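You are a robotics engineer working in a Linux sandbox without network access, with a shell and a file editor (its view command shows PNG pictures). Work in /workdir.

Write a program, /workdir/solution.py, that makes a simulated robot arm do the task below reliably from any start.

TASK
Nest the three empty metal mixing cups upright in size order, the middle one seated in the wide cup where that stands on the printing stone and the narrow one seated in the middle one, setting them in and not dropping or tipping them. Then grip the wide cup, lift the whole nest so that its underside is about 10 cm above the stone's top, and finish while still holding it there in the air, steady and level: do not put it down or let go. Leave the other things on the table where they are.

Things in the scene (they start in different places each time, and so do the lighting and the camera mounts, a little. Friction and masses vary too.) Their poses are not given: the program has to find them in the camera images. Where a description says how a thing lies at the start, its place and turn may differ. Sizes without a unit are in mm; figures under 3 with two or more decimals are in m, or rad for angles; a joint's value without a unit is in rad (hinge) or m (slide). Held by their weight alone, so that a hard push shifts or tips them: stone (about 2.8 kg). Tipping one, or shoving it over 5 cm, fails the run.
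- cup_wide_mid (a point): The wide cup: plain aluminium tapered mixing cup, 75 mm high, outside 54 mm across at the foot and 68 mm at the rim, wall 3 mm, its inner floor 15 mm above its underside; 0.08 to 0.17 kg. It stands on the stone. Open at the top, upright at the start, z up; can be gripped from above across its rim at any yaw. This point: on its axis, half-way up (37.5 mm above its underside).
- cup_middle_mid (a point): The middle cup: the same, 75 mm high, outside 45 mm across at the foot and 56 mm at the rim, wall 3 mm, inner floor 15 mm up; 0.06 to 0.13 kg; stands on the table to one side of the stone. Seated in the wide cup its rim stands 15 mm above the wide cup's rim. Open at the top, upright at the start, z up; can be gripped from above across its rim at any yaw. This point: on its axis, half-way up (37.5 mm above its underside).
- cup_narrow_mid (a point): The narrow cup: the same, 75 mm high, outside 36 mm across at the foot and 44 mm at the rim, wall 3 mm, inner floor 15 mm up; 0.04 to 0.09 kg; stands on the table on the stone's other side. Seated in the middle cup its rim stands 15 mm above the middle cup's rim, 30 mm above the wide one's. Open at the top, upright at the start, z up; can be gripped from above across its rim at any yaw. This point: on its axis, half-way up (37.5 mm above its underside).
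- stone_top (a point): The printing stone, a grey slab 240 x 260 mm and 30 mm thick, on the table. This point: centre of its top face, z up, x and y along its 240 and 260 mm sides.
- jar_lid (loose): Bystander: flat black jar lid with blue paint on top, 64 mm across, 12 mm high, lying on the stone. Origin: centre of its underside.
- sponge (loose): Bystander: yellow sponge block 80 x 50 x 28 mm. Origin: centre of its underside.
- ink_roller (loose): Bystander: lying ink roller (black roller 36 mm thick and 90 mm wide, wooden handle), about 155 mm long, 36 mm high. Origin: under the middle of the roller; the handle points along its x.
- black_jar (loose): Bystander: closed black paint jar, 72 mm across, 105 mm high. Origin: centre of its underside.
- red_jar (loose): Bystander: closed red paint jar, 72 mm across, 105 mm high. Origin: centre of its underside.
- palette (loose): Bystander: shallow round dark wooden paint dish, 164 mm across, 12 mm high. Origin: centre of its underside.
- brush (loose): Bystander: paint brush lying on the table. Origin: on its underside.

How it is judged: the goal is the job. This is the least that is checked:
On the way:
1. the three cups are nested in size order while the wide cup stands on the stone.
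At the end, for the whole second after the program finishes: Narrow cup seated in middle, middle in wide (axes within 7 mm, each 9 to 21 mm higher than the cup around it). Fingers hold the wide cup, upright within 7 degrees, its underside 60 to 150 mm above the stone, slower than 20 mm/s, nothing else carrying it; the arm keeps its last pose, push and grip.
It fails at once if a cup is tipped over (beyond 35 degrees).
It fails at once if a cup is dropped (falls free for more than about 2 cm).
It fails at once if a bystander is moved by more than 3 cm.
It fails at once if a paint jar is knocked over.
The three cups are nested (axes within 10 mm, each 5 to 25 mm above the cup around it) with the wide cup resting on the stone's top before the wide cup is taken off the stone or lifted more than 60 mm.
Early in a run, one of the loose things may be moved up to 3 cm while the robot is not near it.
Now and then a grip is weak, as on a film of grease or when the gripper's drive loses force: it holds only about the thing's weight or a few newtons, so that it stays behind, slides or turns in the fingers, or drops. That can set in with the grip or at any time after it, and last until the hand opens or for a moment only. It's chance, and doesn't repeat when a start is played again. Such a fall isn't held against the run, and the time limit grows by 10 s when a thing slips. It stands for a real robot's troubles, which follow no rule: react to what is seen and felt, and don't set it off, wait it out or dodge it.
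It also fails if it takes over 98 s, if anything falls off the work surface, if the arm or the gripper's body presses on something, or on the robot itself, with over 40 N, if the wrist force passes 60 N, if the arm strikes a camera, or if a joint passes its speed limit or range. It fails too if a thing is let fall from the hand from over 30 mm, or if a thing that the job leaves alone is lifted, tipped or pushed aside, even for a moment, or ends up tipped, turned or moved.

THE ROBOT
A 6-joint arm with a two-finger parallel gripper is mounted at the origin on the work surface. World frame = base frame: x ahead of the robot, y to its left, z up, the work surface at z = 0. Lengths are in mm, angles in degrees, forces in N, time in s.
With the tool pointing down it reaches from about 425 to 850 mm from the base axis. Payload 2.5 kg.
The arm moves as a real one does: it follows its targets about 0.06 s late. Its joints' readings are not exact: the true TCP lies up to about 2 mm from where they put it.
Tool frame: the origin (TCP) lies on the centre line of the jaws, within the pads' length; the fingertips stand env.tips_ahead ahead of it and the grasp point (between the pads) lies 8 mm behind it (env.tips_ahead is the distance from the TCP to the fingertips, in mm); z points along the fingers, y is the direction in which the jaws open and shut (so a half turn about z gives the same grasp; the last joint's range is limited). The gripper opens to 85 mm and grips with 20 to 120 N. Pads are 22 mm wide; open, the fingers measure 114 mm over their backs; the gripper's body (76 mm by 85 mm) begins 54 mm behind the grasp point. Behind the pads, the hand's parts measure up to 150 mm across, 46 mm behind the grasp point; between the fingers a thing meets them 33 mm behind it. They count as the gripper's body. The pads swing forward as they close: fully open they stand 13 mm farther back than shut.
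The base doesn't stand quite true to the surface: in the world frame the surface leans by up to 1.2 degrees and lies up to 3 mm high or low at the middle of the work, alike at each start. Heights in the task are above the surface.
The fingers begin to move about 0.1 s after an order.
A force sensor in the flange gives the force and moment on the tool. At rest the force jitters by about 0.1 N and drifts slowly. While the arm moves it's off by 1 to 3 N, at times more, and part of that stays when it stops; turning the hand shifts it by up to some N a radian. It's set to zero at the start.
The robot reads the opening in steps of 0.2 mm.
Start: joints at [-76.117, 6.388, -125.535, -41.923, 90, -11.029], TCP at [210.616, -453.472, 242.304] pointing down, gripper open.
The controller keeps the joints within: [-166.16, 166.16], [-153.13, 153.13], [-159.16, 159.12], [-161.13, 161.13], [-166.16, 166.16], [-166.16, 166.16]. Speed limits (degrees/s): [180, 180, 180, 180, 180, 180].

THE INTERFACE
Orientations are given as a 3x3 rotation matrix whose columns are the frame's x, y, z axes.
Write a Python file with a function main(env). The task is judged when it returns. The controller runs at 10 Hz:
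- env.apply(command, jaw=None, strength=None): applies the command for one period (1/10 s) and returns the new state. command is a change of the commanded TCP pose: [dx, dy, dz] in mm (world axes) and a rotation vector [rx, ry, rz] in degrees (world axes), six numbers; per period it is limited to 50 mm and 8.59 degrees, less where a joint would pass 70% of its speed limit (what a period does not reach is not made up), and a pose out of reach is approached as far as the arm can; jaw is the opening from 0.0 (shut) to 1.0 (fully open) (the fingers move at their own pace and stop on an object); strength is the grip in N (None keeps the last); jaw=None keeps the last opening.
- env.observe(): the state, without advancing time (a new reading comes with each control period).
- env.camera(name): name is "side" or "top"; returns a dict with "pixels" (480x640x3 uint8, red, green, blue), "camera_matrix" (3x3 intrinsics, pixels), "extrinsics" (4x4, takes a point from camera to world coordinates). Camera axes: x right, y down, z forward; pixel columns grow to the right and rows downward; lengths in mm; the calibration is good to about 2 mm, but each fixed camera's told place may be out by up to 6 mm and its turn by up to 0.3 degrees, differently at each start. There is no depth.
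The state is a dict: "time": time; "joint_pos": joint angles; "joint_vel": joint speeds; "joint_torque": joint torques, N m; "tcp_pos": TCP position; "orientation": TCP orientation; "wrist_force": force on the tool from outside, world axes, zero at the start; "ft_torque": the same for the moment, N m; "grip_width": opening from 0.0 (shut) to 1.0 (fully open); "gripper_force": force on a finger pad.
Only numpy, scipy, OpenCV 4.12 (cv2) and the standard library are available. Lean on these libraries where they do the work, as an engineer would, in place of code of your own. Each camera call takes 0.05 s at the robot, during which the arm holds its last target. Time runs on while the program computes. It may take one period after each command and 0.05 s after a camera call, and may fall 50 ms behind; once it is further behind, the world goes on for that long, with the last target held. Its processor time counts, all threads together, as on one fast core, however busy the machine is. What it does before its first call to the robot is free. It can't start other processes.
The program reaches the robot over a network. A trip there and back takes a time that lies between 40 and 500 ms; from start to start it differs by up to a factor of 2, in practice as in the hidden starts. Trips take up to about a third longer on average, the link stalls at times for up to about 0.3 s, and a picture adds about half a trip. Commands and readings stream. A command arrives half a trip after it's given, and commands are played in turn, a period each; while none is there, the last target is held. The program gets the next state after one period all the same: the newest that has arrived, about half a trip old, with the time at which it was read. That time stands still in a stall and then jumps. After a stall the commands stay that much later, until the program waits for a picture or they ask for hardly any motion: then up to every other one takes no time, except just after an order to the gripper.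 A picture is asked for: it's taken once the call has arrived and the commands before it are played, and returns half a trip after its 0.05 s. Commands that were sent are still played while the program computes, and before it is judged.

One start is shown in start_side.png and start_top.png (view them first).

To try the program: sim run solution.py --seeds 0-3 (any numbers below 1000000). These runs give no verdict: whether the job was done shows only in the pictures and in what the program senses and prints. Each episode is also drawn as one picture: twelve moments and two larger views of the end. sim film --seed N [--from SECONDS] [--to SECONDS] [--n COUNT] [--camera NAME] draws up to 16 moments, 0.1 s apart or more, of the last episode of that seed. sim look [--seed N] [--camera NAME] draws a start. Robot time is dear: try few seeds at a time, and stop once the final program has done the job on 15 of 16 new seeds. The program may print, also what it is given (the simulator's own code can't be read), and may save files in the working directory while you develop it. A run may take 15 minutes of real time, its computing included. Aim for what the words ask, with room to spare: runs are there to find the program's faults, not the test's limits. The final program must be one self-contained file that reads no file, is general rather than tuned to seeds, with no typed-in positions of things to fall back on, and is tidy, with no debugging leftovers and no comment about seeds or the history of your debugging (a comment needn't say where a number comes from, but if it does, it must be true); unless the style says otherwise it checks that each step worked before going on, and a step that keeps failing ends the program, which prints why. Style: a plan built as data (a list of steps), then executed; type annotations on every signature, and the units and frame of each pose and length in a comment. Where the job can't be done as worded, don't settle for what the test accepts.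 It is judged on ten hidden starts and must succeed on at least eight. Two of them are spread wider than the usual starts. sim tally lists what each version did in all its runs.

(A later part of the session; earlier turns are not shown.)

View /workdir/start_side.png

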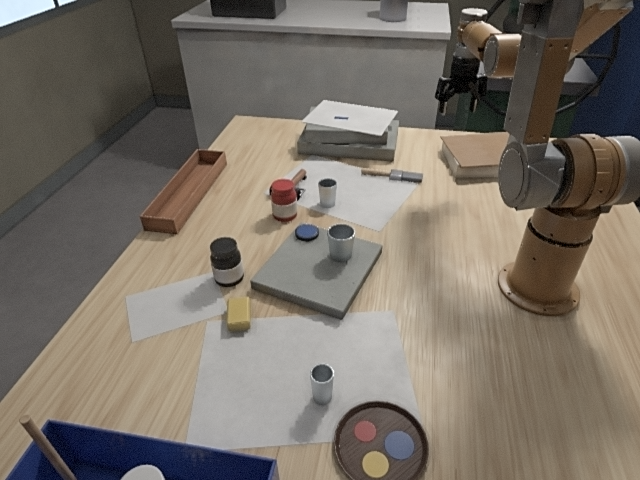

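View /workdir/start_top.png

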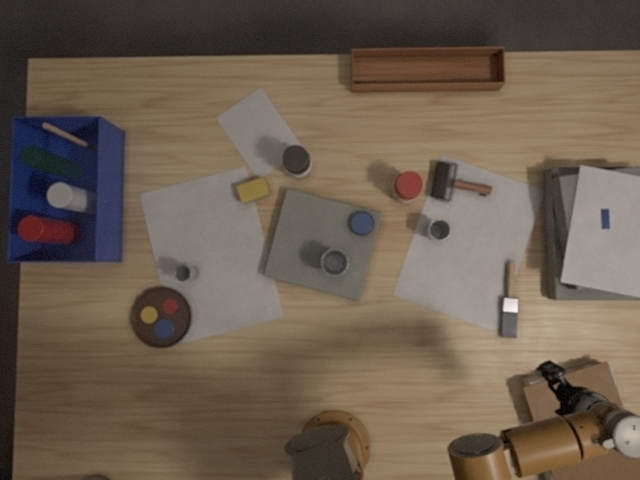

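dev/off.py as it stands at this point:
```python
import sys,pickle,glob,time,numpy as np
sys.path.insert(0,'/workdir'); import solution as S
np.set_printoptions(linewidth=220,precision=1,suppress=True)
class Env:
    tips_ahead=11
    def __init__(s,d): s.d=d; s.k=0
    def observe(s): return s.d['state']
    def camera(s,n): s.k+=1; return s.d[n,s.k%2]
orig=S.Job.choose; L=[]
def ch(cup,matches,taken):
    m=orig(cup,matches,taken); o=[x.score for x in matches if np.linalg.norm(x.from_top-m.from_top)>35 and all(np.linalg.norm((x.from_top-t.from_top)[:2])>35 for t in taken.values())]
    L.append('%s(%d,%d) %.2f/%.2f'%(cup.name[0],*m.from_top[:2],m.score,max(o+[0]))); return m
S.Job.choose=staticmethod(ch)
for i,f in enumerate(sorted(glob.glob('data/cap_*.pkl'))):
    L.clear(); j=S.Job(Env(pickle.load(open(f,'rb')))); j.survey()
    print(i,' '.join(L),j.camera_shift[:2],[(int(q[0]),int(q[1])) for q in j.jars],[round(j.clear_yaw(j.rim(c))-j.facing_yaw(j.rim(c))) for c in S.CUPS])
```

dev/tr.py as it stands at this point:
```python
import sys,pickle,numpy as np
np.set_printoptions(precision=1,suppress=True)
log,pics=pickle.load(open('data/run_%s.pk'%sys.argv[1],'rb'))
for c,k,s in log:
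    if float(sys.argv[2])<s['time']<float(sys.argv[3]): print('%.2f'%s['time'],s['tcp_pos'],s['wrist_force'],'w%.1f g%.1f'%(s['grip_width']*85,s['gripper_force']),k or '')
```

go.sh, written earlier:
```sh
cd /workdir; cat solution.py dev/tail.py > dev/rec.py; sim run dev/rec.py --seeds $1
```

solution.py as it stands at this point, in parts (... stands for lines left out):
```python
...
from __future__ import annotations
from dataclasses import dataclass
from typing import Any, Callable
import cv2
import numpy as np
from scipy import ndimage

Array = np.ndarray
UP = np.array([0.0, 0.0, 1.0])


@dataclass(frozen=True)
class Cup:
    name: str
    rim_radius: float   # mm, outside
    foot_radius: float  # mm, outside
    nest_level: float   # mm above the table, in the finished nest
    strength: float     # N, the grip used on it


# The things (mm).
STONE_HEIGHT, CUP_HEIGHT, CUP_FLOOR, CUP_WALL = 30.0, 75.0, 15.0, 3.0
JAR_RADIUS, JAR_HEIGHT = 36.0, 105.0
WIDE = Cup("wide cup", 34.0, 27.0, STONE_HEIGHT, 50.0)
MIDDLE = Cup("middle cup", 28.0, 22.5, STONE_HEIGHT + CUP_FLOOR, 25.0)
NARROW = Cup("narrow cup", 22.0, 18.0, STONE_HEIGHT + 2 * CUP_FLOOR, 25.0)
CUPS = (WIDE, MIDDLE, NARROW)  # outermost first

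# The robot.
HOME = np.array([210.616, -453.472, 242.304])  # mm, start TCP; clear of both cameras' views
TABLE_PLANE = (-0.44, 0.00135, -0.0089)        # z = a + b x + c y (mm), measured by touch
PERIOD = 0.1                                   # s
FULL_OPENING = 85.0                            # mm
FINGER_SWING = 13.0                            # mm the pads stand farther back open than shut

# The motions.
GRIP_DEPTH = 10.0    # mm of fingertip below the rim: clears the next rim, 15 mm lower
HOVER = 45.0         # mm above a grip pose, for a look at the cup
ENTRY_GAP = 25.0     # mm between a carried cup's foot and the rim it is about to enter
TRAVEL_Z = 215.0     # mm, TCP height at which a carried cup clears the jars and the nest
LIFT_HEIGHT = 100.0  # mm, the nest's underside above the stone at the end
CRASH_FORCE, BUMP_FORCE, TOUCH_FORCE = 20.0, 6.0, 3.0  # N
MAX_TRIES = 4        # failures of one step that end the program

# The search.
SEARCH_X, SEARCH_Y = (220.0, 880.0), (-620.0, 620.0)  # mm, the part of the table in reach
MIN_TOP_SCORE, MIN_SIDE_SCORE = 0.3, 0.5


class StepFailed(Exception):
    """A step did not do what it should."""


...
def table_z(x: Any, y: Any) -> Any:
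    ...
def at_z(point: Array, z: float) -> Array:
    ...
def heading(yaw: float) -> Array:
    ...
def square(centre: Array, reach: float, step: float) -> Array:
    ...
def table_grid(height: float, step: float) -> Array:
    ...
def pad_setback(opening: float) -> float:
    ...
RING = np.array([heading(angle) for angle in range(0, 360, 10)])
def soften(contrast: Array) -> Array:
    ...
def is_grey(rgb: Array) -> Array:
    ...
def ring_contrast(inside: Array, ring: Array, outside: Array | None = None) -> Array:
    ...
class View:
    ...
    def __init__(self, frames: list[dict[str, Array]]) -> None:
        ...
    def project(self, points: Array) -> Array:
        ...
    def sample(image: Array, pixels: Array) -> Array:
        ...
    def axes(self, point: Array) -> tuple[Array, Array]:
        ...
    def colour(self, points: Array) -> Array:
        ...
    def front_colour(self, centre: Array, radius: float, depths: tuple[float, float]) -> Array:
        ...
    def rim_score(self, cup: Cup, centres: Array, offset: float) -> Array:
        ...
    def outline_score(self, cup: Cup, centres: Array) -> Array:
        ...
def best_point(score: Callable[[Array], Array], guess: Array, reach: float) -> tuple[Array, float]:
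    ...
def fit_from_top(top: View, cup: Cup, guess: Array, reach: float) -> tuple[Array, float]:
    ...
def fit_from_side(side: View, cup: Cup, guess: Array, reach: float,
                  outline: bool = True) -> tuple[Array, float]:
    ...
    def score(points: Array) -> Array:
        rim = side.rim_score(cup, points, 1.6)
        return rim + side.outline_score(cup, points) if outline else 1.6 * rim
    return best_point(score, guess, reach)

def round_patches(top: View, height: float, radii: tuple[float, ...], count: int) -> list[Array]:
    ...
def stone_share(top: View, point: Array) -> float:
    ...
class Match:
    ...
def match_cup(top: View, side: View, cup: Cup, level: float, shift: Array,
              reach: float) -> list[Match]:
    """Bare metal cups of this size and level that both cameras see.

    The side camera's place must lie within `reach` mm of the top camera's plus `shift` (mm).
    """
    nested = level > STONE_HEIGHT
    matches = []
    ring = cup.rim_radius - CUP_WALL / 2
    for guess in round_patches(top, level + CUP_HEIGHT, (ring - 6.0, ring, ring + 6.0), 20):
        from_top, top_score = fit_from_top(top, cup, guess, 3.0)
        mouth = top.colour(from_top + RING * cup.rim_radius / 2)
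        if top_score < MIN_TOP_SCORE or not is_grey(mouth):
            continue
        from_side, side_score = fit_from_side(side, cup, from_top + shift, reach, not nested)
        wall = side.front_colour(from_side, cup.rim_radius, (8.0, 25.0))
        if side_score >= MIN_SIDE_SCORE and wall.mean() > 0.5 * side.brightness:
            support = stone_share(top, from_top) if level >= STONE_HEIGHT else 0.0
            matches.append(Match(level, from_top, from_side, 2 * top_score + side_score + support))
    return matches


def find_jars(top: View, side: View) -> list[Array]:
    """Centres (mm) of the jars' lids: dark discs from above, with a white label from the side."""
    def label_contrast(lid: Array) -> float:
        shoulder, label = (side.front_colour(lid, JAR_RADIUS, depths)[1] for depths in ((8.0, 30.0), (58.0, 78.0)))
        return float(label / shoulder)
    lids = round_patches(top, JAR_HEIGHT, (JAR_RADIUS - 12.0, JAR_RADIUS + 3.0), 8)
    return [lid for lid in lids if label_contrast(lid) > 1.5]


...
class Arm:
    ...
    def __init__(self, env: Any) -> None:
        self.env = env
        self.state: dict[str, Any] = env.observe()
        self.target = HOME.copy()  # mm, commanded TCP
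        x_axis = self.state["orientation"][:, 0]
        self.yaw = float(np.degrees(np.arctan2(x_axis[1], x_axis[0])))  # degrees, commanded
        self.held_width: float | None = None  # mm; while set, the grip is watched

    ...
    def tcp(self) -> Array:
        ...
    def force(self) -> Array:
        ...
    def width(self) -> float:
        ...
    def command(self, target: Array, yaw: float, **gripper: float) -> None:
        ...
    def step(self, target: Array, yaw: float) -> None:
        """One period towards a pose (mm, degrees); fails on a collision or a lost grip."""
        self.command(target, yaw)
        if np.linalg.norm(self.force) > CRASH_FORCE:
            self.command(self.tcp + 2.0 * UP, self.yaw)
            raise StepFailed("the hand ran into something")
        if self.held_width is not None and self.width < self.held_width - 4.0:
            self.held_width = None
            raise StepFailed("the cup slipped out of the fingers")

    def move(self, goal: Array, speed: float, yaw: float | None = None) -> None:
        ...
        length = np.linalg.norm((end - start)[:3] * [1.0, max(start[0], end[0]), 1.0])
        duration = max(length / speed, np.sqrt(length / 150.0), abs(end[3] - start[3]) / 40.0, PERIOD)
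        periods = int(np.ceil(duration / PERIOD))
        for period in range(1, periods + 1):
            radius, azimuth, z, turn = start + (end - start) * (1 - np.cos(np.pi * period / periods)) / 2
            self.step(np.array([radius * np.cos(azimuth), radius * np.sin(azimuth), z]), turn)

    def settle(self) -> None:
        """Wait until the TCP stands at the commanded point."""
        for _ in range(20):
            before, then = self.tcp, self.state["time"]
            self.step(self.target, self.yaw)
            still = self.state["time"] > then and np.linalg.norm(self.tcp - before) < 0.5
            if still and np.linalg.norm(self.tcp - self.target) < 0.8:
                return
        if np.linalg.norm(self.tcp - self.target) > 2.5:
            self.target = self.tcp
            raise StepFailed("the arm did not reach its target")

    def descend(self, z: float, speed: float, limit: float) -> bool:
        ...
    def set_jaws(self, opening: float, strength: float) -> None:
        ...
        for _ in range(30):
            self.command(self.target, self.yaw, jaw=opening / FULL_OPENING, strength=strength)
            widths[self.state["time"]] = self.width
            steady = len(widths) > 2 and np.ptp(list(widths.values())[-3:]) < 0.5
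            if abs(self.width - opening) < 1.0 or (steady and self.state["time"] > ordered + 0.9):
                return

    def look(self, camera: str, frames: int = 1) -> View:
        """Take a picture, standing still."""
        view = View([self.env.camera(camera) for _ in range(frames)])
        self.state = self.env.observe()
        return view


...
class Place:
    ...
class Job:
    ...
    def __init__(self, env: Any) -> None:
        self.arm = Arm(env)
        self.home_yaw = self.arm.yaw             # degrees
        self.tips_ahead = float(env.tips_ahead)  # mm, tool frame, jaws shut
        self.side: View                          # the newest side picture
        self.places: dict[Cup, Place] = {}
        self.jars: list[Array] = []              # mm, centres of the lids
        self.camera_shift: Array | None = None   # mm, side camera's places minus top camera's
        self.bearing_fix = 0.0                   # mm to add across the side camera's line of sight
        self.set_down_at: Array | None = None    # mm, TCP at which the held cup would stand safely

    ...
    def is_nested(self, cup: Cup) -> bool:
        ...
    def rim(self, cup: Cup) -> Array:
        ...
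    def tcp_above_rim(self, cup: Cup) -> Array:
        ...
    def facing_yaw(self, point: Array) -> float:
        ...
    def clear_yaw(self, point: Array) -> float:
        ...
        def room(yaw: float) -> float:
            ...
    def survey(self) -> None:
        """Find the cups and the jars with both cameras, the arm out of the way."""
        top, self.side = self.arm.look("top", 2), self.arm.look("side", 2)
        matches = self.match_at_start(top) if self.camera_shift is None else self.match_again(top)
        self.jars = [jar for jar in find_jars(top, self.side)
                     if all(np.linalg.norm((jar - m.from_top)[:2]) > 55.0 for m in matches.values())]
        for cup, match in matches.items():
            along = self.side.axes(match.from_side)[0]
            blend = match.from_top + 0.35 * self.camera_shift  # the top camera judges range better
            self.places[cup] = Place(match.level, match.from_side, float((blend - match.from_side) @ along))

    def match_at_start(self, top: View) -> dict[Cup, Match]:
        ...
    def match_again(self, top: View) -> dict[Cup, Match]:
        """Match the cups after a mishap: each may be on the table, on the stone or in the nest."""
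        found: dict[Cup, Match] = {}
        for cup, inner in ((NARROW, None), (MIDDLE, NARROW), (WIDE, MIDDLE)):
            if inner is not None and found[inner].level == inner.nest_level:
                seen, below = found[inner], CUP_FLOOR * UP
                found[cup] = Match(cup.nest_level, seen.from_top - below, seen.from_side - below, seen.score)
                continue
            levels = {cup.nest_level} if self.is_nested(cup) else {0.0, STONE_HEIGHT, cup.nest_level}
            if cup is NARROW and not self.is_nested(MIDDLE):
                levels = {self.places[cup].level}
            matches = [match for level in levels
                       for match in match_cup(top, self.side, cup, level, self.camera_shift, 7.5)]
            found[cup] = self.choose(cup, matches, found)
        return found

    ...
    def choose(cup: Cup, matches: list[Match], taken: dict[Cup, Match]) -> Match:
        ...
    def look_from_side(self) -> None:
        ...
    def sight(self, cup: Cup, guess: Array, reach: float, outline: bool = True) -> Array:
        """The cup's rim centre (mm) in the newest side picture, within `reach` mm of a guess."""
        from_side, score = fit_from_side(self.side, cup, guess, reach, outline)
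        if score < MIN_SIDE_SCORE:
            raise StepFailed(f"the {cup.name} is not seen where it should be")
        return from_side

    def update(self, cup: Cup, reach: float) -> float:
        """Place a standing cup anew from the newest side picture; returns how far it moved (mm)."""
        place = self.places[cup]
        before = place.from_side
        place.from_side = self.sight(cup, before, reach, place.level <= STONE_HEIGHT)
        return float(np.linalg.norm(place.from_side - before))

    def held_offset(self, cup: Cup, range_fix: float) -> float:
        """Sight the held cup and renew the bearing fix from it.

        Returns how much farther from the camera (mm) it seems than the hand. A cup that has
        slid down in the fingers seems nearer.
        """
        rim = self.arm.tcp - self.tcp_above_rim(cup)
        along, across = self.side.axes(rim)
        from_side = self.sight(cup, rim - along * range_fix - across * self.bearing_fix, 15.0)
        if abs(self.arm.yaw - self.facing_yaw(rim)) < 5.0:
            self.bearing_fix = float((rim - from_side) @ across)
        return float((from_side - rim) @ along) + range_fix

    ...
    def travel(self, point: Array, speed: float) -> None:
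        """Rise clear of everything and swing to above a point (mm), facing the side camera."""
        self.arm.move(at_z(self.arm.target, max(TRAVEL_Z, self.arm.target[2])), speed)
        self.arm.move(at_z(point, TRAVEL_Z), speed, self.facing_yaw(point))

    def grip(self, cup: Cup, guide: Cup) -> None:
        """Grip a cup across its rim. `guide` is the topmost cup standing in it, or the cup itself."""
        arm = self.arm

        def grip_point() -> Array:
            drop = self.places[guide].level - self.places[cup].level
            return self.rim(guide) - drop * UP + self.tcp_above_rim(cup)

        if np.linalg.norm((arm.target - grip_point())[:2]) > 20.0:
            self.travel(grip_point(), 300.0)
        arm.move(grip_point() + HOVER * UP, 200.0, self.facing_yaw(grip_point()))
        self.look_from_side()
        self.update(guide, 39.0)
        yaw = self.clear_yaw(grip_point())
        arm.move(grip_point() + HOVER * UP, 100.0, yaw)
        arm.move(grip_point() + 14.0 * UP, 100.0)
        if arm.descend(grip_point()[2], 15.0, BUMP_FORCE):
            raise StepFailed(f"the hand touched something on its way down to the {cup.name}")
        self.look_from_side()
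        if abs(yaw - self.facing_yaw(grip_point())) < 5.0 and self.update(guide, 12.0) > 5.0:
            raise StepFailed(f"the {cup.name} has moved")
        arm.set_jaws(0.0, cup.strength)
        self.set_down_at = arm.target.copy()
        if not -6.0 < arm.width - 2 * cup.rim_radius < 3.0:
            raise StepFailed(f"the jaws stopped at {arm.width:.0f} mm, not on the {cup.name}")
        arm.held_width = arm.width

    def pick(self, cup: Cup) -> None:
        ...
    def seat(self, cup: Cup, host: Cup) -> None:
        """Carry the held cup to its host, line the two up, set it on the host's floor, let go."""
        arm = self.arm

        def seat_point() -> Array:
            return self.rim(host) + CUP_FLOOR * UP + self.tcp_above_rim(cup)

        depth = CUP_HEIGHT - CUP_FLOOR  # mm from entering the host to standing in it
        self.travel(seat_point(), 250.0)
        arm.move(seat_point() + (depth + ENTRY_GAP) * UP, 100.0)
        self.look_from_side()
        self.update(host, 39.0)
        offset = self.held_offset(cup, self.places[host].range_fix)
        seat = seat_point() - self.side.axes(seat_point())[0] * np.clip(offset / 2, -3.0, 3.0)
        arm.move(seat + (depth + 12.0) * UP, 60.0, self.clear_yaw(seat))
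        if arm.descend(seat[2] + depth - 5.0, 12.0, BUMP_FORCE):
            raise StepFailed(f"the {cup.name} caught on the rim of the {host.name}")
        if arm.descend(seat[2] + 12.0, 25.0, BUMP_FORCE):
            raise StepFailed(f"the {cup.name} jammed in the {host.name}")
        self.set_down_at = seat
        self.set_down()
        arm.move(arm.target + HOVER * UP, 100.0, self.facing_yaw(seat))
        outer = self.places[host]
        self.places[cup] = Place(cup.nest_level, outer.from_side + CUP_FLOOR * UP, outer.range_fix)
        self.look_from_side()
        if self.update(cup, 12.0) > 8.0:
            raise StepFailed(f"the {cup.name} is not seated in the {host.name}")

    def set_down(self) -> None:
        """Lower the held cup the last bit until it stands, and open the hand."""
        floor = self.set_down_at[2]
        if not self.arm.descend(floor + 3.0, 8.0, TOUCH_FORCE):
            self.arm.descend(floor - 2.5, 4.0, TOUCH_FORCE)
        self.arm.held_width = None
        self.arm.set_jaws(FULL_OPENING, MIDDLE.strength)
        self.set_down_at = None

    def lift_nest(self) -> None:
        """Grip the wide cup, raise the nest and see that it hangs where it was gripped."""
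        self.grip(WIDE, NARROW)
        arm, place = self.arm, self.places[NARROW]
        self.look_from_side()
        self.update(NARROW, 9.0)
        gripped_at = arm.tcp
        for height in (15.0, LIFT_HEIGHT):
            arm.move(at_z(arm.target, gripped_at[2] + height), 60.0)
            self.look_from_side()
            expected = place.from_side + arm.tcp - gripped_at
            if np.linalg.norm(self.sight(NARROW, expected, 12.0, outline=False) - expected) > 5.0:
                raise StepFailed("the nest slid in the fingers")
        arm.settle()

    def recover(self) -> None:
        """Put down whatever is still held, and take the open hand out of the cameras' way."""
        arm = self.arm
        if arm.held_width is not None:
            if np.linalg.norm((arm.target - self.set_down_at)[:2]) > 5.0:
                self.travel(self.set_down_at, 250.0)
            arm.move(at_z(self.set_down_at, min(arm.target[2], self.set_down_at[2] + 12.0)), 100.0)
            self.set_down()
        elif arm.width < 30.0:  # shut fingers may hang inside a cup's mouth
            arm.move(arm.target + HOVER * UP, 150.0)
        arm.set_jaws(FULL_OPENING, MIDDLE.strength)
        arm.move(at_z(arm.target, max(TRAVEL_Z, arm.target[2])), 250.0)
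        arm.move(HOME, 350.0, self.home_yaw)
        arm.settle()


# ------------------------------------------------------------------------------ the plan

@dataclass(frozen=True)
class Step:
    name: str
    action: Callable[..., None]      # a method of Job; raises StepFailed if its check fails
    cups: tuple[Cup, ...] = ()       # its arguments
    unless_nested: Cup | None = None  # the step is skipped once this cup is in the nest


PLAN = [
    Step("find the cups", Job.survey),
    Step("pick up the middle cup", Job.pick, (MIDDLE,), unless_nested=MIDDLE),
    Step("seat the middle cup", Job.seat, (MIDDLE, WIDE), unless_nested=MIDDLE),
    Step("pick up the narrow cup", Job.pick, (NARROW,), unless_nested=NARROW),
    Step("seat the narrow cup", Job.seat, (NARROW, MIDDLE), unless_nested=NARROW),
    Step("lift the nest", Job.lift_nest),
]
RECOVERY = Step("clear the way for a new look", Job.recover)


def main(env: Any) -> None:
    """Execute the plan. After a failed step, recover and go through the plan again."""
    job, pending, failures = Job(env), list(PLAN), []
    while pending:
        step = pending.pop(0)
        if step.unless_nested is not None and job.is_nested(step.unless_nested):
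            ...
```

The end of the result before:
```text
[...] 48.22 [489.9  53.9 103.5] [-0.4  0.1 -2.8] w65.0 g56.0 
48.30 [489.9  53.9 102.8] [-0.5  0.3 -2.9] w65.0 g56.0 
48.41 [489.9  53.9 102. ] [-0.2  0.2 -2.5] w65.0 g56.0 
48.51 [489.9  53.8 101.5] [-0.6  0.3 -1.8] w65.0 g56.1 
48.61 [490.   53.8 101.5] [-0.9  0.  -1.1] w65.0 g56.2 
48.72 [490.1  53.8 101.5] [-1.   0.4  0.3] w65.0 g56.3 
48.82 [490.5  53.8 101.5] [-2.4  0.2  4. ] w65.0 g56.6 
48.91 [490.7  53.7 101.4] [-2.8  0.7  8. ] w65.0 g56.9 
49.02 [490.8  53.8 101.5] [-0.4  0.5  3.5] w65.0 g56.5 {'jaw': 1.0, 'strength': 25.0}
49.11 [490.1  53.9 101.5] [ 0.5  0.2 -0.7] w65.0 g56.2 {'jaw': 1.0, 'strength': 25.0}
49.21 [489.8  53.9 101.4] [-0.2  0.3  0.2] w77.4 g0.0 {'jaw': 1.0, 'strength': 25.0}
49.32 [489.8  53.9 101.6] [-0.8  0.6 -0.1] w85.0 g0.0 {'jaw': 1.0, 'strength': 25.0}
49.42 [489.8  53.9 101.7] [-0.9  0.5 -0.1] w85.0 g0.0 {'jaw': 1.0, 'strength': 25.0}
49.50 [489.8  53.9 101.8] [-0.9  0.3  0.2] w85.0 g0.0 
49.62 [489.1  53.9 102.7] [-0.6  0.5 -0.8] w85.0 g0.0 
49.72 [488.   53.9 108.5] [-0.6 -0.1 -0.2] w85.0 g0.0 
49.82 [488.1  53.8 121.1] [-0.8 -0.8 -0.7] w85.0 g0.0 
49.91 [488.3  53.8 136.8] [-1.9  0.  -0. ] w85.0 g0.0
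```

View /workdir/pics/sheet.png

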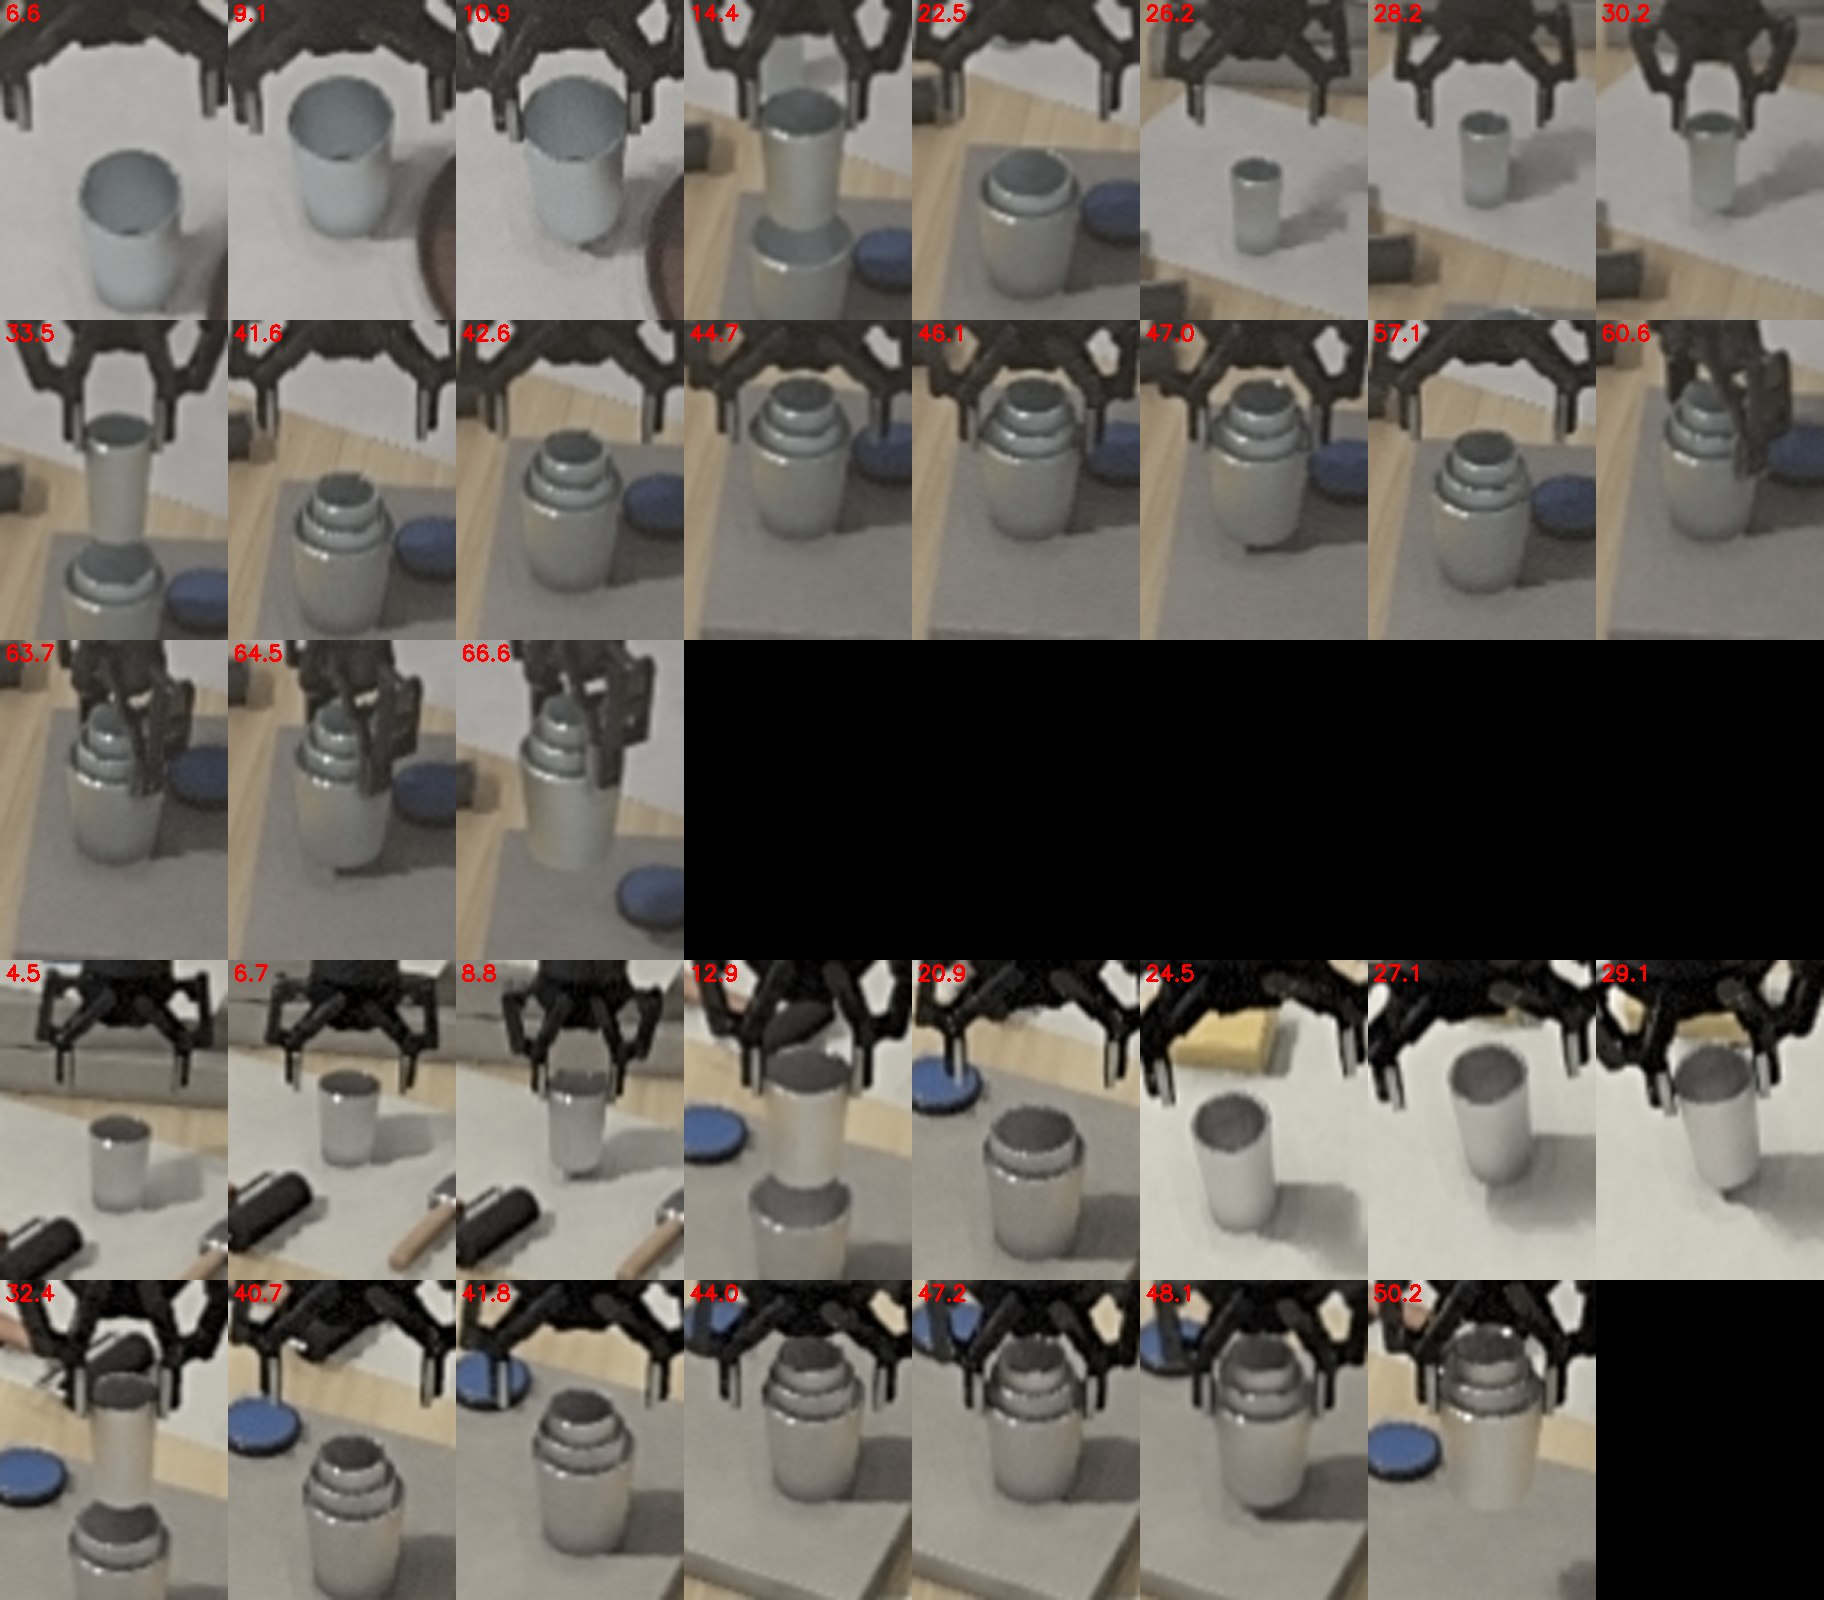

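```bash
cd /workdir; python3 - <<'E'
s=open('solution.py').read()
def rep(a,b,n=1):
    global s
    assert a in s,a
    s=s.replace(a,b,n)
def cut(a,b,new):
    global s
    i=s.index(a); j=s.index(b,i); s=s[:i]+new+s[j:]
rep("if label_contrast(lid) > 1.5]","if label_contrast(lid) > 1.5][:2]")
rep("Centres (mm) of the jars' lids: dark discs from above, with a white label from the side.","Centres (mm) of the two jars' lids: dark discs from above, over a white label from the side.")
rep("if level >= STONE_HEIGHT else 0.0","if cup is WIDE else 0.0")
rep("MIN_TOP_SCORE, MIN_SIDE_SCORE = 0.3, 0.5","MIN_TOP_SCORE, MIN_SIDE_SCORE, MIN_MATCH_SCORE = 0.3, 0.5, 2.0")
rep("            matches.append(Match(level, from_top, from_side, 2 * top_score + side_score + support))\n    return matches","            matches.append(Match(level, from_top, from_side, 2 * top_score + side_score + support))\n    return [match for match in matches if match.score >= MIN_MATCH_SCORE]")
rep("        self.held_width: float | None = None  # mm; while set, the grip is watched\n","""        self.held: Cup | None = None  # the cup whose grip is being watched
        self.committed = False        # on the way to the host: going on is safer than going back
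        self.squeezing = False        # the grip was raised after it weakened
""")
cut("        if self.held_width is not None and self.width","    def move(",'''        if self.held is not None:
            self.watch_grip(self.held)

    def watch_grip(self, cup: Cup) -> None:
        """Fail if the cup is gone. If the grip weakens, squeeze harder, and fail unless committed."""
        if self.width < 2 * cup.rim_radius - 9.0:
            self.held = None
            raise StepFailed(f"the {cup.name} slipped out of the fingers")
        if self.state["gripper_force"] < 0.6 * cup.strength and not self.squeezing:
            self.squeezing = True
            self.command(self.target, self.yaw, strength=cup.strength + EXTRA_GRIP)
            if not self.committed:
                raise StepFailed(f"the grip on the {cup.name} went weak")

''')
rep("MAX_TRIES = 4 ","EXTRA_GRIP = 35.0    # N added to a grip that has weakened\nMAX_TRIES = 4 ")
rep("    def look(self, camera",'''    def release(self) -> None:
        """Open the hand fully."""
        self.held, self.committed, self.squeezing = None, False, False
        self.set_jaws(FULL_OPENING, 25.0)

    def look(self, camera''')
rep("        self.set_down_at: Array | None = None    # mm, TCP at which the held cup would stand safely\n","""        self.surveyed = False                    # whether the places can be trusted
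        self.handled: Cup | None = None          # the cup gripped last
        self.gripped_at = HOME.copy()            # mm, the TCP at that grip
""")
rep("float((blend - match.from_side) @ along))\n","float((blend - match.from_side) @ along))\n        self.surveyed = True\n")
rep("Match the cups after a mishap: each may be on the table, on the stone or in the nest.","Match the cups after a mishap: a fallen one may be on the table, the stone or in the nest.")
cut("            levels = {cup.nest_level} if","            matches = [","""            fallen = cup is self.handled and cup is not WIDE
            levels = (0.0, STONE_HEIGHT, cup.nest_level) if fallen else (self.places[cup].level,)
""")
cut("    def update(self","    def held_offset",'''    def update(self, cup: Cup) -> float:
        """Place a standing cup anew from the newest side picture; returns how far it moved (mm)."""
        place = self.places[cup]
        before, alone = place.from_side, place.level <= STONE_HEIGHT
        place.from_side = self.sight(cup, before, 39.0 if alone else 15.0, outline=alone)
        return float(np.linalg.norm(place.from_side - before))

''')
for a in ("guide, 39.0","guide, 12.0","host, 39.0","cup, 12.0","NARROW, 9.0"): rep("self.update(%s)"%a,"self.update(%s)"%a.split(',')[0])
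rep('''        rim = side.rim_score(cup, points, 1.6)
        return rim + side.outline_score(cup, points) if outline else 1.6 * rim
''','''        rim = side.rim_score(cup, points, 1.6)
        unmoved = 0.1 * (np.linalg.norm(points - guess, axis=1) < 10.0)  # settles a near tie
        return unmoved + (rim + side.outline_score(cup, points) if outline else 1.6 * rim)
''')
rep("= 0.3, 0.5, 2.0","= 0.3, 0.55, 2.0")
cut("        arm.set_jaws(0.0, cup.strength)","    def seat(",'''        self.handled, self.gripped_at = cup, arm.target.copy()
        arm.set_jaws(0.0, cup.strength)
        if not -7.0 < arm.width - 2 * cup.rim_radius < 3.0:
            raise StepFailed(f"the jaws stopped at {arm.width:.0f} mm, not on the {cup.name}")
        arm.held = cup
        arm.watch_grip(cup)

    def pick(self, cup: Cup) -> None:
        """Grip a cup, see that it comes along, and raise it to the travel height."""
        self.grip(cup, cup)
        self.arm.move(self.arm.target + 15.0 * UP, 30.0)
        self.look_from_side()
        if self.held_offset(cup, self.places[cup].range_fix) < -7.5:
            raise StepFailed(f"the {cup.name} slid in the fingers")
        self.arm.move(at_z(self.arm.target, TRAVEL_Z), 250.0)

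''')
rep("        self.travel(seat_point(), 250.0)\n","        arm.committed = True\n        self.travel(seat_point(), 250.0)\n")
rep("        self.set_down_at = seat\n        self.set_down()\n","        self.set_down(seat[2])\n")
cut("    def set_down(","# ------------------------------------------------------------------------------ the plan",'''    def set_down(self, z: float) -> None:
        """Lower the held cup until it stands, which is due at TCP height z (mm), and let go."""
        if not self.arm.descend(z + 3.0, 8.0, TOUCH_FORCE):
            self.arm.descend(z - 2.5, 4.0, TOUCH_FORCE)
        self.arm.release()

    def lift_nest(self) -> None:
        """Grip the wide cup, raise the nest and see that it hangs as it was gripped."""
        self.grip(WIDE, NARROW)
        arm = self.arm
        self.look_from_side()
        self.update(NARROW)
        top_from_tcp = self.places[NARROW].from_side - arm.tcp
        for height in (15.0, LIFT_HEIGHT):
            arm.move(self.gripped_at + height * UP, 60.0)
            self.look_from_side()
            expected = arm.tcp + top_from_tcp
            offset = self.sight(NARROW, expected, 15.0, outline=False) - expected
            if offset @ self.side.axes(expected)[0] < -6.0:
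                raise StepFailed("the nest slid in the fingers")
        arm.settle()

    def recover(self) -> None:
        """Put back whatever is still in the hand. If nothing was, clear the view for a survey."""
        arm = self.arm
        self.surveyed = self.surveyed and arm.held is not None
        arm.committed = True
        if arm.held is not None or 30.0 < arm.width < 75.0:  # the jaws may have caught an inner cup
            if np.linalg.norm((arm.target - self.gripped_at)[:2]) > 5.0:
                self.travel(self.gripped_at, 250.0)
            arm.move(at_z(self.gripped_at, min(arm.target[2], self.gripped_at[2] + 32.0)), 150.0)
            self.set_down(self.gripped_at[2])
        arm.move(arm.target + HOVER * UP, 150.0)  # before opening: shut fingers may be in a cup's mouth
        arm.release()
        if not self.surveyed:
            arm.move(at_z(arm.target, max(TRAVEL_Z, arm.target[2])), 250.0)
            arm.move(HOME, 350.0, self.home_yaw)
            arm.settle()


''')
cut("@dataclass(frozen=True)\nclass Step:","def main",'''@dataclass(frozen=True)
class Step:
    name: str
    action: Callable[..., None]       # a method of Job; raises StepFailed if a check fails
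    cups: tuple[Cup, ...] = ()        # its arguments
    unless_nested: Cup | None = None  # the step is skipped once this cup is in the nest


PLAN = [
    Step("find the cups", Job.survey),
    Step("pick up the middle cup", Job.pick, (MIDDLE,), unless_nested=MIDDLE),
    Step("seat the middle cup", Job.seat, (MIDDLE, WIDE), unless_nested=MIDDLE),
    Step("pick up the narrow cup", Job.pick, (NARROW,), unless_nested=NARROW),
    Step("seat the narrow cup", Job.seat, (NARROW, MIDDLE), unless_nested=NARROW),
    Step("lift the nest", Job.lift_nest),
]
RECOVERY = Step("get ready for another try", Job.recover)


''')
rep('''        """Find the cups and the jars with both cameras, the arm out of the way."""
''','''        """Find the cups and the jars with both cameras, unless their places are still known."""
        if self.surveyed:
            return
''')
rep('''        arm = self.arm

        def grip_point()''','''        arm = self.arm

        def grip_point()''')
rep('''        self.arm.move(at_z(self.arm.target, max(TRAVEL_Z, self.arm.target[2])), speed)
        self.arm.move(at_z(point''','''        self.arm.rise(speed)
        self.arm.move(at_z(point''')
rep("        self.arm.move(at_z(self.arm.target, TRAVEL_Z), 250.0)\n","        self.arm.rise(250.0)\n")
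rep("            arm.move(at_z(arm.target, max(TRAVEL_Z, arm.target[2])), 250.0)\n","            arm.rise(250.0)\n")
rep("    def settle(self)",'''    def rise(self, speed: float) -> None:
        """Go straight up to the travel height at a mean speed (mm/s)."""
        if self.target[2] < TRAVEL_Z - 1.0:
            self.move(at_z(self.target, TRAVEL_Z), speed)

    def settle(self)''')
open('solution.py','w').write(s)
E
python3 dev/off.py | cut -c1-150; python3 dev/tr.py 961158378686 44 47.3; sh dev/go.sh 4-11
```

```text
0 m(567,424) 3.21/2.21 n(499,-219) 3.35/2.11 w(482,76) 4.38/2.23 [ 4.4 -7.1] [(674, 122), (724, -176)] [0, 0, 0]
1 m(576,-357) 3.22/2.29 n(415,211) 3.53/0.00 w(441,87) 4.10/2.85 [0.8 6.7] [(678, -148), (720, -60)] [0, 0, 0]
2 m(532,232) 3.46/2.39 n(516,-370) 3.40/2.50 w(605,-58) 3.68/2.28 [-0.5 -0.5] [(746, 126), (788, -24)] [0, 0, 0]
3 m(540,-377) 2.93/2.32 n(509,366) 3.44/2.27 w(547,150) 3.84/2.39 [-7.1  6.7] [(694, 114), (774, 36)] [0, 0, 0]
4 m(512,404) 3.11/2.06 n(561,-291) 3.24/2.17 w(502,47) 2.86/0.00 [-1.6  0.5] [(726, -100), (706, 184)] [0, 0, 0]
5 m(472,-194) 3.20/2.12 n(537,248) 3.41/2.02 w(537,43) 3.97/2.18 [-0.   4.5] [(722, 196), (768, 20)] [0, 0, 0]
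6 m(432,209) 3.21/2.25 n(482,-212) 3.38/0.00 w(515,-32) 4.34/2.16 [-0.6  5.8] [(668, 158), (750, -58)] [0, 0, 0]
7 m(354,-386) 3.01/0.00 n(354,293) 3.34/0.00 w(433,62) 4.15/2.69 [0.2 5.9] [(786, -80), (706, 66)] [0, 0, 0]
8 m(399,298) 3.28/2.15 n(486,-207) 3.14/2.51 w(454,166) 4.48/2.21 [-2.8 -2.8] [(698, -36), (716, -196)] [0, 0, 0]
9 m(556,233) 2.67/2.29 n(453,-359) 2.98/0.00 w(438,-11) 4.03/2.26 [12.5 -1.2] [(716, 130), (686, -152)] [0, 0, 0]
10 m(532,-206) 3.26/0.00 n(490,231) 3.38/0.00 w(492,20) 4.32/2.68 [-5.2 14.5] [(750, 106), (750, -34)] [0, 0, 0]
11 m(586,343) 3.02/2.05 n(400,-186) 3.19/2.11 w(482,-40) 4.23/2.78 [-3.2 10.7] [(720, 46), (728, -92)] [0, 0, 0]
12 m(536,-174) 4.07/2.52 n(473,332) 3.69/2.28 w(570,77) 4.93/2.67 [ 3.2 -3.8] [(754, 78), (670, -128)] [0, 0, 0]
13 m(644,284) 3.84/2.37 n(470,-388) 3.50/0.00 w(436,154) 3.79/2.72 [ 4.8 -5. ] [(752, -2), (730, -124)] [0, 0, 0]
14 m(532,-291) 3.15/0.00 n(507,358) 3.98/2.02 w(481,227) 4.54/3.19 [-8.9 -7.4] [(770, -90), (766, 34)] [0, 0, 0]
15 m(485,427) 3.58/2.24 n(496,-373) 3.83/2.72 w(565,13) 4.34/2.42 [-4.3  3.1] [(784, -2), (724, -84)] [0, 0, 0]
16 m(613,-307) 3.32/2.48 n(555,338) 3.42/2.57 w(456,109) 5.00/2.66 [5.8 2.2] [(680, 14)] [0, 0, 0]
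17 m(493,-364) 3.38/0.00 n(587,368) 3.24/2.43 w(486,89) 4.12/2.14 [-10.8  -0.3] [(748, -162), (754, 36)] [0, 0, 0]
18 m(589,-364) 3.63/2.29 n(509,341) 3.60/2.03 w(443,-21) 4.39/2.13 [0.1 3.4] [(748, 28), (682, -170)] [0, 0, 0]
19 m(509,367) 3.22/2.09 n(558,-280) 3.32/2.20 w(490,50) 4.52/0.00 [-0.7  3.1] [(710, -14), (748, 92)] [0, 0, 0]
44.15 [484.8  90.5  97.9] [ 0.4 -0.1 -0.3] w85.0 g0.0 {'jaw': 0.0, 'strength': 50.0}
44.26 [484.9  90.4  97.9] [ 0.4 -0.  -0.1] w85.0 g0.0 {'jaw': 0.0, 'strength': 50.0}
44.35 [484.8  90.4  97.9] [ 0.4 -0.2 -0. ] w75.1 g0.0 {'jaw': 0.0, 'strength': 50.0}
44.46 [485.8  90.5  99. ] [ 1.8 -0.3 -1.6] w63.6 g55.2 {'jaw': 0.0, 'strength': 50.0}
44.55 [485.7  90.5  98.8] [0.8 0.2 7.2] w63.6 g56.1 {'jaw': 0.0, 'strength': 50.0}
44.63 [485.7  90.5  98.8] [0.1 0.5 6.1] w63.6 g56.0 {'jaw': 0.0, 'strength': 50.0}
44.76 [485.7  90.5  98.8] [0.6 0.7 5.9] w63.6 g56.0 {'jaw': 0.0, 'strength': 50.0}
44.85 [485.7  90.5  98.8] [0.7 0.6 5.9] w63.6 g56.0 {'jaw': 0.0, 'strength': 50.0}
44.95 [485.7  90.5  98.8] [0.8 0.5 6. ] w63.6 g56.0 {'jaw': 0.0, 'strength': 50.0}
45.05 [485.7  90.5  98.8] [0.7 0.4 6.1] w63.6 g56.0 
45.15 [485.7  90.5  98.8] [0.6 0.4 6.1] w63.6 g56.0 
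45.25 [485.7  90.5  98.8] [0.6 0.4 5.9] w63.6 g56.0 
45.34 [485.7  90.5  98.8] [0.8 0.6 6. ] w63.6 g56.0 
45.46 [485.7  90.5  98.8] [0.6 0.5 6.2] w63.6 g56.0 
45.53 [485.7  90.5  98.8] [0.7 0.2 6.4] w63.6 g56.0 
45.64 [485.7  90.5  98.8] [0.5 0.4 6. ] w63.6 g56.0 
45.74 [485.7  90.5  98.8] [0.8 0.3 5.9] w63.6 g56.0 
45.85 [485.7  90.5  98.8] [0.4 0.6 6.2] w63.6 g56.0 
45.96 [485.7  90.5  98.8] [0.6 0.4 6.1] w63.6 g56.0 
46.05 [485.7  90.5  98.8] [0.5 0.6 5.9] w63.6 g56.0 
46.15 [485.7  90.5  98.8] [0.5 0.5 6.1] w63.6 g56.0 
46.25 [485.7  90.5  98.8] [0.9 0.5 6.2] w63.6 g56.0 
46.34 [485.7  90.5  98.8] [0.6 0.6 5.9] w63.6 g56.0 
46.46 [485.7  90.5  98.8] [0.4 0.3 5.9] w63.6 g56.0 
46.56 [485.7  90.5  98.8] [0.7 0.5 6. ] w63.6 g56.0 
46.65 [485.7  90.5  98.8] [0.8 0.6 5.9] w63.6 g56.0 
46.76 [485.7  90.5  98.8] [0.4 0.4 5.9] w63.6 g56.0 
46.85 [485.7  90.5  98.8] [0.6 0.3 5.8] w63.6 g56.0 
46.96 [485.7  90.5  98.8] [0.9 0.1 6.2] w63.6 g56.0 
47.28 [485.7  90.5  98.8] [0.5 0.1 5.9] w63.6 g56.0 
seed 4: ran (62.24 s, 0.42 s of it while the program computed)
  peaks (forces smoothed over 0.04 s; joint_speed as a share of its limit): {'wrist_N': 14.73, 'joint_speed': 0.36}
  printed:
    44.7 s: could not lift the nest: the wide cup has moved
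    60.9 s: holding the nest above the stone.
    rec 170530186147 
     m[-17.4,-4.2|1.14] . m[0.8,0.1|1.08] jaw53.9@10s m[1.0,-3.3|1.02] HELD w[-0.8,1.6|1.06] m[-3.2,2.2|1.22] HELD . . . touch(+3.1) jaw85.0@21s 
     m[-1.3,-1.8|1.15] n[1.0,0.1|1.48] . n[-1.0,-0.1|1.50] jaw42.4@29s n[-0.9,0.4|1.33] HELD m[-0.8,1.1|1.24] n[5.3,-0.3|1.30] HELD . . . touch(+2.7) jaw85.0@40s 
     n[-0.1,-0.7|1.26] n[0.5,-0.3|1.21] . n[-1.8,4.8|1.18] jaw85.0@45s n[2.8,-3.2|1.22] . n[0.9,-2.9|1.22] jaw64.4@56s n[-1.5,5.3|1.19] n[4.6,0.3|1.12] n[-0.6,1.1|1.11]
seed 5: ran (50.04 s, 0.38 s of it while the program computed)
  peaks (forces smoothed over 0.04 s; joint_speed as a share of its limit): {'wrist_N': 10.62, 'joint_speed': 0.33}
  printed:
    48.6 s: holding the nest above the stone.
    rec 170551037455 
     m[15.5,16.6|1.32] . m[-0.7,0.1|1.30] jaw53.3@8s m[-3.7,0.5|1.02] HELD w[0.3,-1.1|0.97] m[-0.0,1.0|1.15] HELD . . . touch(+2.7) jaw84.7@19s 
     m[1.4,0.7|1.18] n[0.0,0.0|1.38] . n[-0.5,-0.1|1.39] jaw41.3@27s n[-1.8,-1.6|1.17] HELD m[-1.0,-4.6|1.14] n[-1.7,0.6|1.22] HELD . . . touch(+2.7) jaw85.0@38s 
     n[0.4,1.7|1.35] n[-1.3,-2.5|1.30] . n[3.7,-1.8|1.29] jaw65.2@43s n[-0.9,-5.4|1.48] n[1.3,2.5|1.45] n[-5.3,5.2|1.13]
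seed 6: ran (50.53 s, 0.27 s of it while the program computed)
  peaks (forces smoothed over 0.04 s; joint_speed as a share of its limit): {'wrist_N': 13.9, 'joint_speed': 0.34}
  printed:
    49.1 s: holding the nest above the stone.
    rec 170626659261 
     m[1.5,1.0|1.50] . m[-1.0,-0.8|1.50] jaw53.3@7s m[-0.7,-2.5|1.36] HELD w[0.6,0.7|1.01] m[-0.2,0.0|1.19] HELD . . . touch(+2.7) jaw85.0@20s 
     m[-3.0,0.0|1.18] n[-0.0,0.5|1.50] . n[0.0,-0.5|1.44] jaw42.4@27s n[1.0,-0.2|1.20] HELD m[-0.2,1.0|1.20] n[-3.1,-0.5|1.44] HELD . . . touch(+2.5) jaw84.8@39s 
     n[-1.3,-0.1|1.42] n[0.2,-1.0|1.34] . n[-0.0,-0.5|1.30] jaw65.2@44s n[4.1,5.9|1.16] n[-1.4,1.4|1.28] n[-5.6,-4.5|1.15]
seed 7: ran (49.29 s, 0.28 s of it while the program computed)
  peaks (forces smoothed over 0.04 s; joint_speed as a share of its limit): {'wrist_N': 11.55, 'joint_speed': 0.35}
  printed:
    47.9 s: holding the nest above the stone.
    rec 170608334872 
     m[1.3,0.3|1.40] . m[0.3,0.2|1.35] jaw54.3@8s m[-1.5,0.4|1.15] HELD w[-1.1,-0.3|1.27] m[-3.2,0.6|1.51] HELD . . . touch(+2.7) jaw85.0@19s 
     m[-0.7,0.1|1.54] n[-5.4,24.0|1.45] . n[1.1,0.4|1.57] jaw42.4@27s n[-0.9,0.6|1.48] HELD m[0.2,-0.3|1.48] n[0.5,-0.1|1.54] HELD . . . touch(+2.8) jaw85.0@38s 
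     n[0.3,-1.1|1.62] n[-1.0,-1.3|1.50] . n[-0.4,-0.9|1.43] jaw63.8@43s n[2.3,0.1|1.45] n[2.2,-3.4|1.44] n[-1.1,-0.3|1.48]
seed 8: ran (50.73 s, 0.23 s of it while the program computed)
  peaks (forces smoothed over 0.04 s; joint_speed as a share of its limit): {'wrist_N': 8.17, 'joint_speed': 0.36}
  printed:
    49.3 s: holding the nest above the stone.
    rec 232318792994 
     m[-5.8,16.9|1.23] . m[-0.7,0.0|1.16] jaw53.9@9s m[-1.2,-3.7|0.95] HELD w[0.0,0.0|0.98] m[0.3,0.2|1.16] HELD . . . touch(+3.0) jaw85.0@20s 
     m[-0.5,-0.4|1.44] n[0.8,0.2|1.51] . n[1.0,-0.3|1.48] jaw41.7@27s n[-0.3,-0.5|1.43] HELD m[-0.5,-0.2|1.18] n[-3.7,0.4|1.19] HELD . . . touch(+2.9) jaw85.0@39s 
     n[-0.2,0.3|1.46] n[-0.5,0.0|1.44] . n[-3.5,0.3|1.21] jaw63.8@44s n[0.3,3.0|1.11] n[2.7,-5.5|1.15] n[1.9,-4.2|1.02]
seed 9: ran (69.88 s, 0.28 s of it while the program computed)
  peaks (forces smoothed over 0.04 s; joint_speed as a share of its limit): {'wrist_N': 10.49, 'joint_speed': 0.3}
  printed:
    9.6 s: could not pick up the middle cup: the grip on the middle cup went weak
    56.0 s: could not lift the nest: the grip on the wide cup went weak
    68.5 s: holding the nest above the stone.
    rec 235400376250 
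     m[-23.1,-9.4|1.25] . m[-0.4,0.8|1.34] jaw52.7@8s m[-2.5,9.7|1.10] HELD touch(+3.1) jaw85.0@14s 
     jaw85.0@15s m[-3.4,6.3|1.44] . m[-1.0,1.7|1.26] jaw52.7@19s m[-3.5,0.2|1.08] HELD w[-0.3,-0.2|1.31] m[-2.7,-8.0|1.19] HELD . . . touch(+3.2) jaw84.8@30s 
     m[-0.2,2.5|1.43] n[-0.5,0.3|1.56] . n[0.0,0.0|1.66] jaw41.7@38s n[-1.8,1.3|1.29] HELD m[-0.6,-0.7|1.14] n[-1.9,-0.8|1.30] HELD . . . touch(+2.6) jaw85.0@50s 
     n[-0.7,0.6|1.59] n[0.0,0.0|1.63] . n[-2.3,0.0|1.18] jaw64.0@55s n[8.1,2.2|0.92] touch(+2.1) jaw85.0@58s 
     jaw85.0@59s n[-8.4,-0.4|1.66] . n[-1.0,0.4|1.17] jaw63.3@63s n[0.3,0.2|1.27] n[-0.3,-0.5|1.36] n[1.6,0.8|1.59]
seed 10: ran (53.53 s, 0.31 s of it while the program computed)
  peaks (forces smoothed over 0.04 s; joint_speed as a share of its limit): {'wrist_N': 10.07, 'joint_speed': 0.35}
  printed:
    52.1 s: holding the nest above the stone.
    rec 235690699203 
     m[-0.5,0.2|1.37] . m[0.5,-0.2|1.32] jaw52.9@10s m[-0.9,0.3|1.05] HELD w[0.5,2.7|1.12] m[-1.7,-4.4|1.00] HELD . . . touch(+2.8) jaw84.7@22s 
     m[-1.2,2.9|1.13] n[-11.1,-14.9|1.06] . n[0.0,0.0|1.13] jaw41.9@30s n[-0.1,9.3|0.90] HELD m[-0.5,0.1|1.31] n[-1.8,-0.3|1.17] HELD . . . touch(+2.7) jaw84.8@41s 
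     n[1.1,-6.6|1.61] n[0.0,0.0|1.62] . n[-0.5,-0.4|1.43] jaw63.4@47s n[0.5,-2.8|1.36] n[-1.1,-4.2|1.28] n[1.8,-4.7|1.45]
seed 11: ran (56.59 s, 0.28 s of it while the program computed)
  peaks (forces smoothed over 0.04 s; joint_speed as a share of its limit): {'wrist_N': 10.53, 'joint_speed': 0.27}
  printed:
    44.2 s: could not lift the nest: the grip on the wide cup went weak
    55.2 s: holding the nest above the stone.
    rec 240927234891 
     m[22.1,-0.1|1.05] . m[-0.2,0.3|0.96] jaw54.3@9s m[-2.4,1.5|0.80] HELD w[0.7,-0.3|0.95] m[-2.5,-2.8|1.06] HELD . . . touch(+3.0) jaw85.0@20s 
     m[-0.2,-2.2|1.05] n[-0.2,0.0|1.50] . n[0.5,-0.3|1.48] jaw42.2@28s n[3.4,7.5|1.01] HELD m[0.0,0.0|1.07] n[3.8,-9.1|1.29] HELD . . . touch(+2.5) jaw85.0@39s 
     n[0.4,-1.0|1.39] n[-2.2,1.2|1.25] . n[-0.1,-1.7|1.12] jaw64.6@44s . . jaw85.0@46s 
     jaw85.0@46s n[1.1,1.4|1.13] . n[-2.1,-3.8|1.03] jaw63.8@50s n[1.7,-0.1|1.17] n[-1.4,-1.4|1.09] n[1.4,-0.9|1.24]
seed 4 drawn, picture: /workdir/pics/film_31_4.png
seed 5 drawn, picture: /workdir/pics/film_31_5.png
seed 6 drawn, picture: /workdir/pics/film_31_6.png
seed 7 drawn, picture: /workdir/pics/film_31_7.png
seed 8 drawn, picture: /workdir/pics/film_31_8.png
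seed 9 drawn, picture: /workdir/pics/film_31_9.png
seed 10 drawn, picture: /workdir/pics/film_31_10.png
seed 11 drawn, picture: /workdir/pics/film_31_11.png
8 run
```

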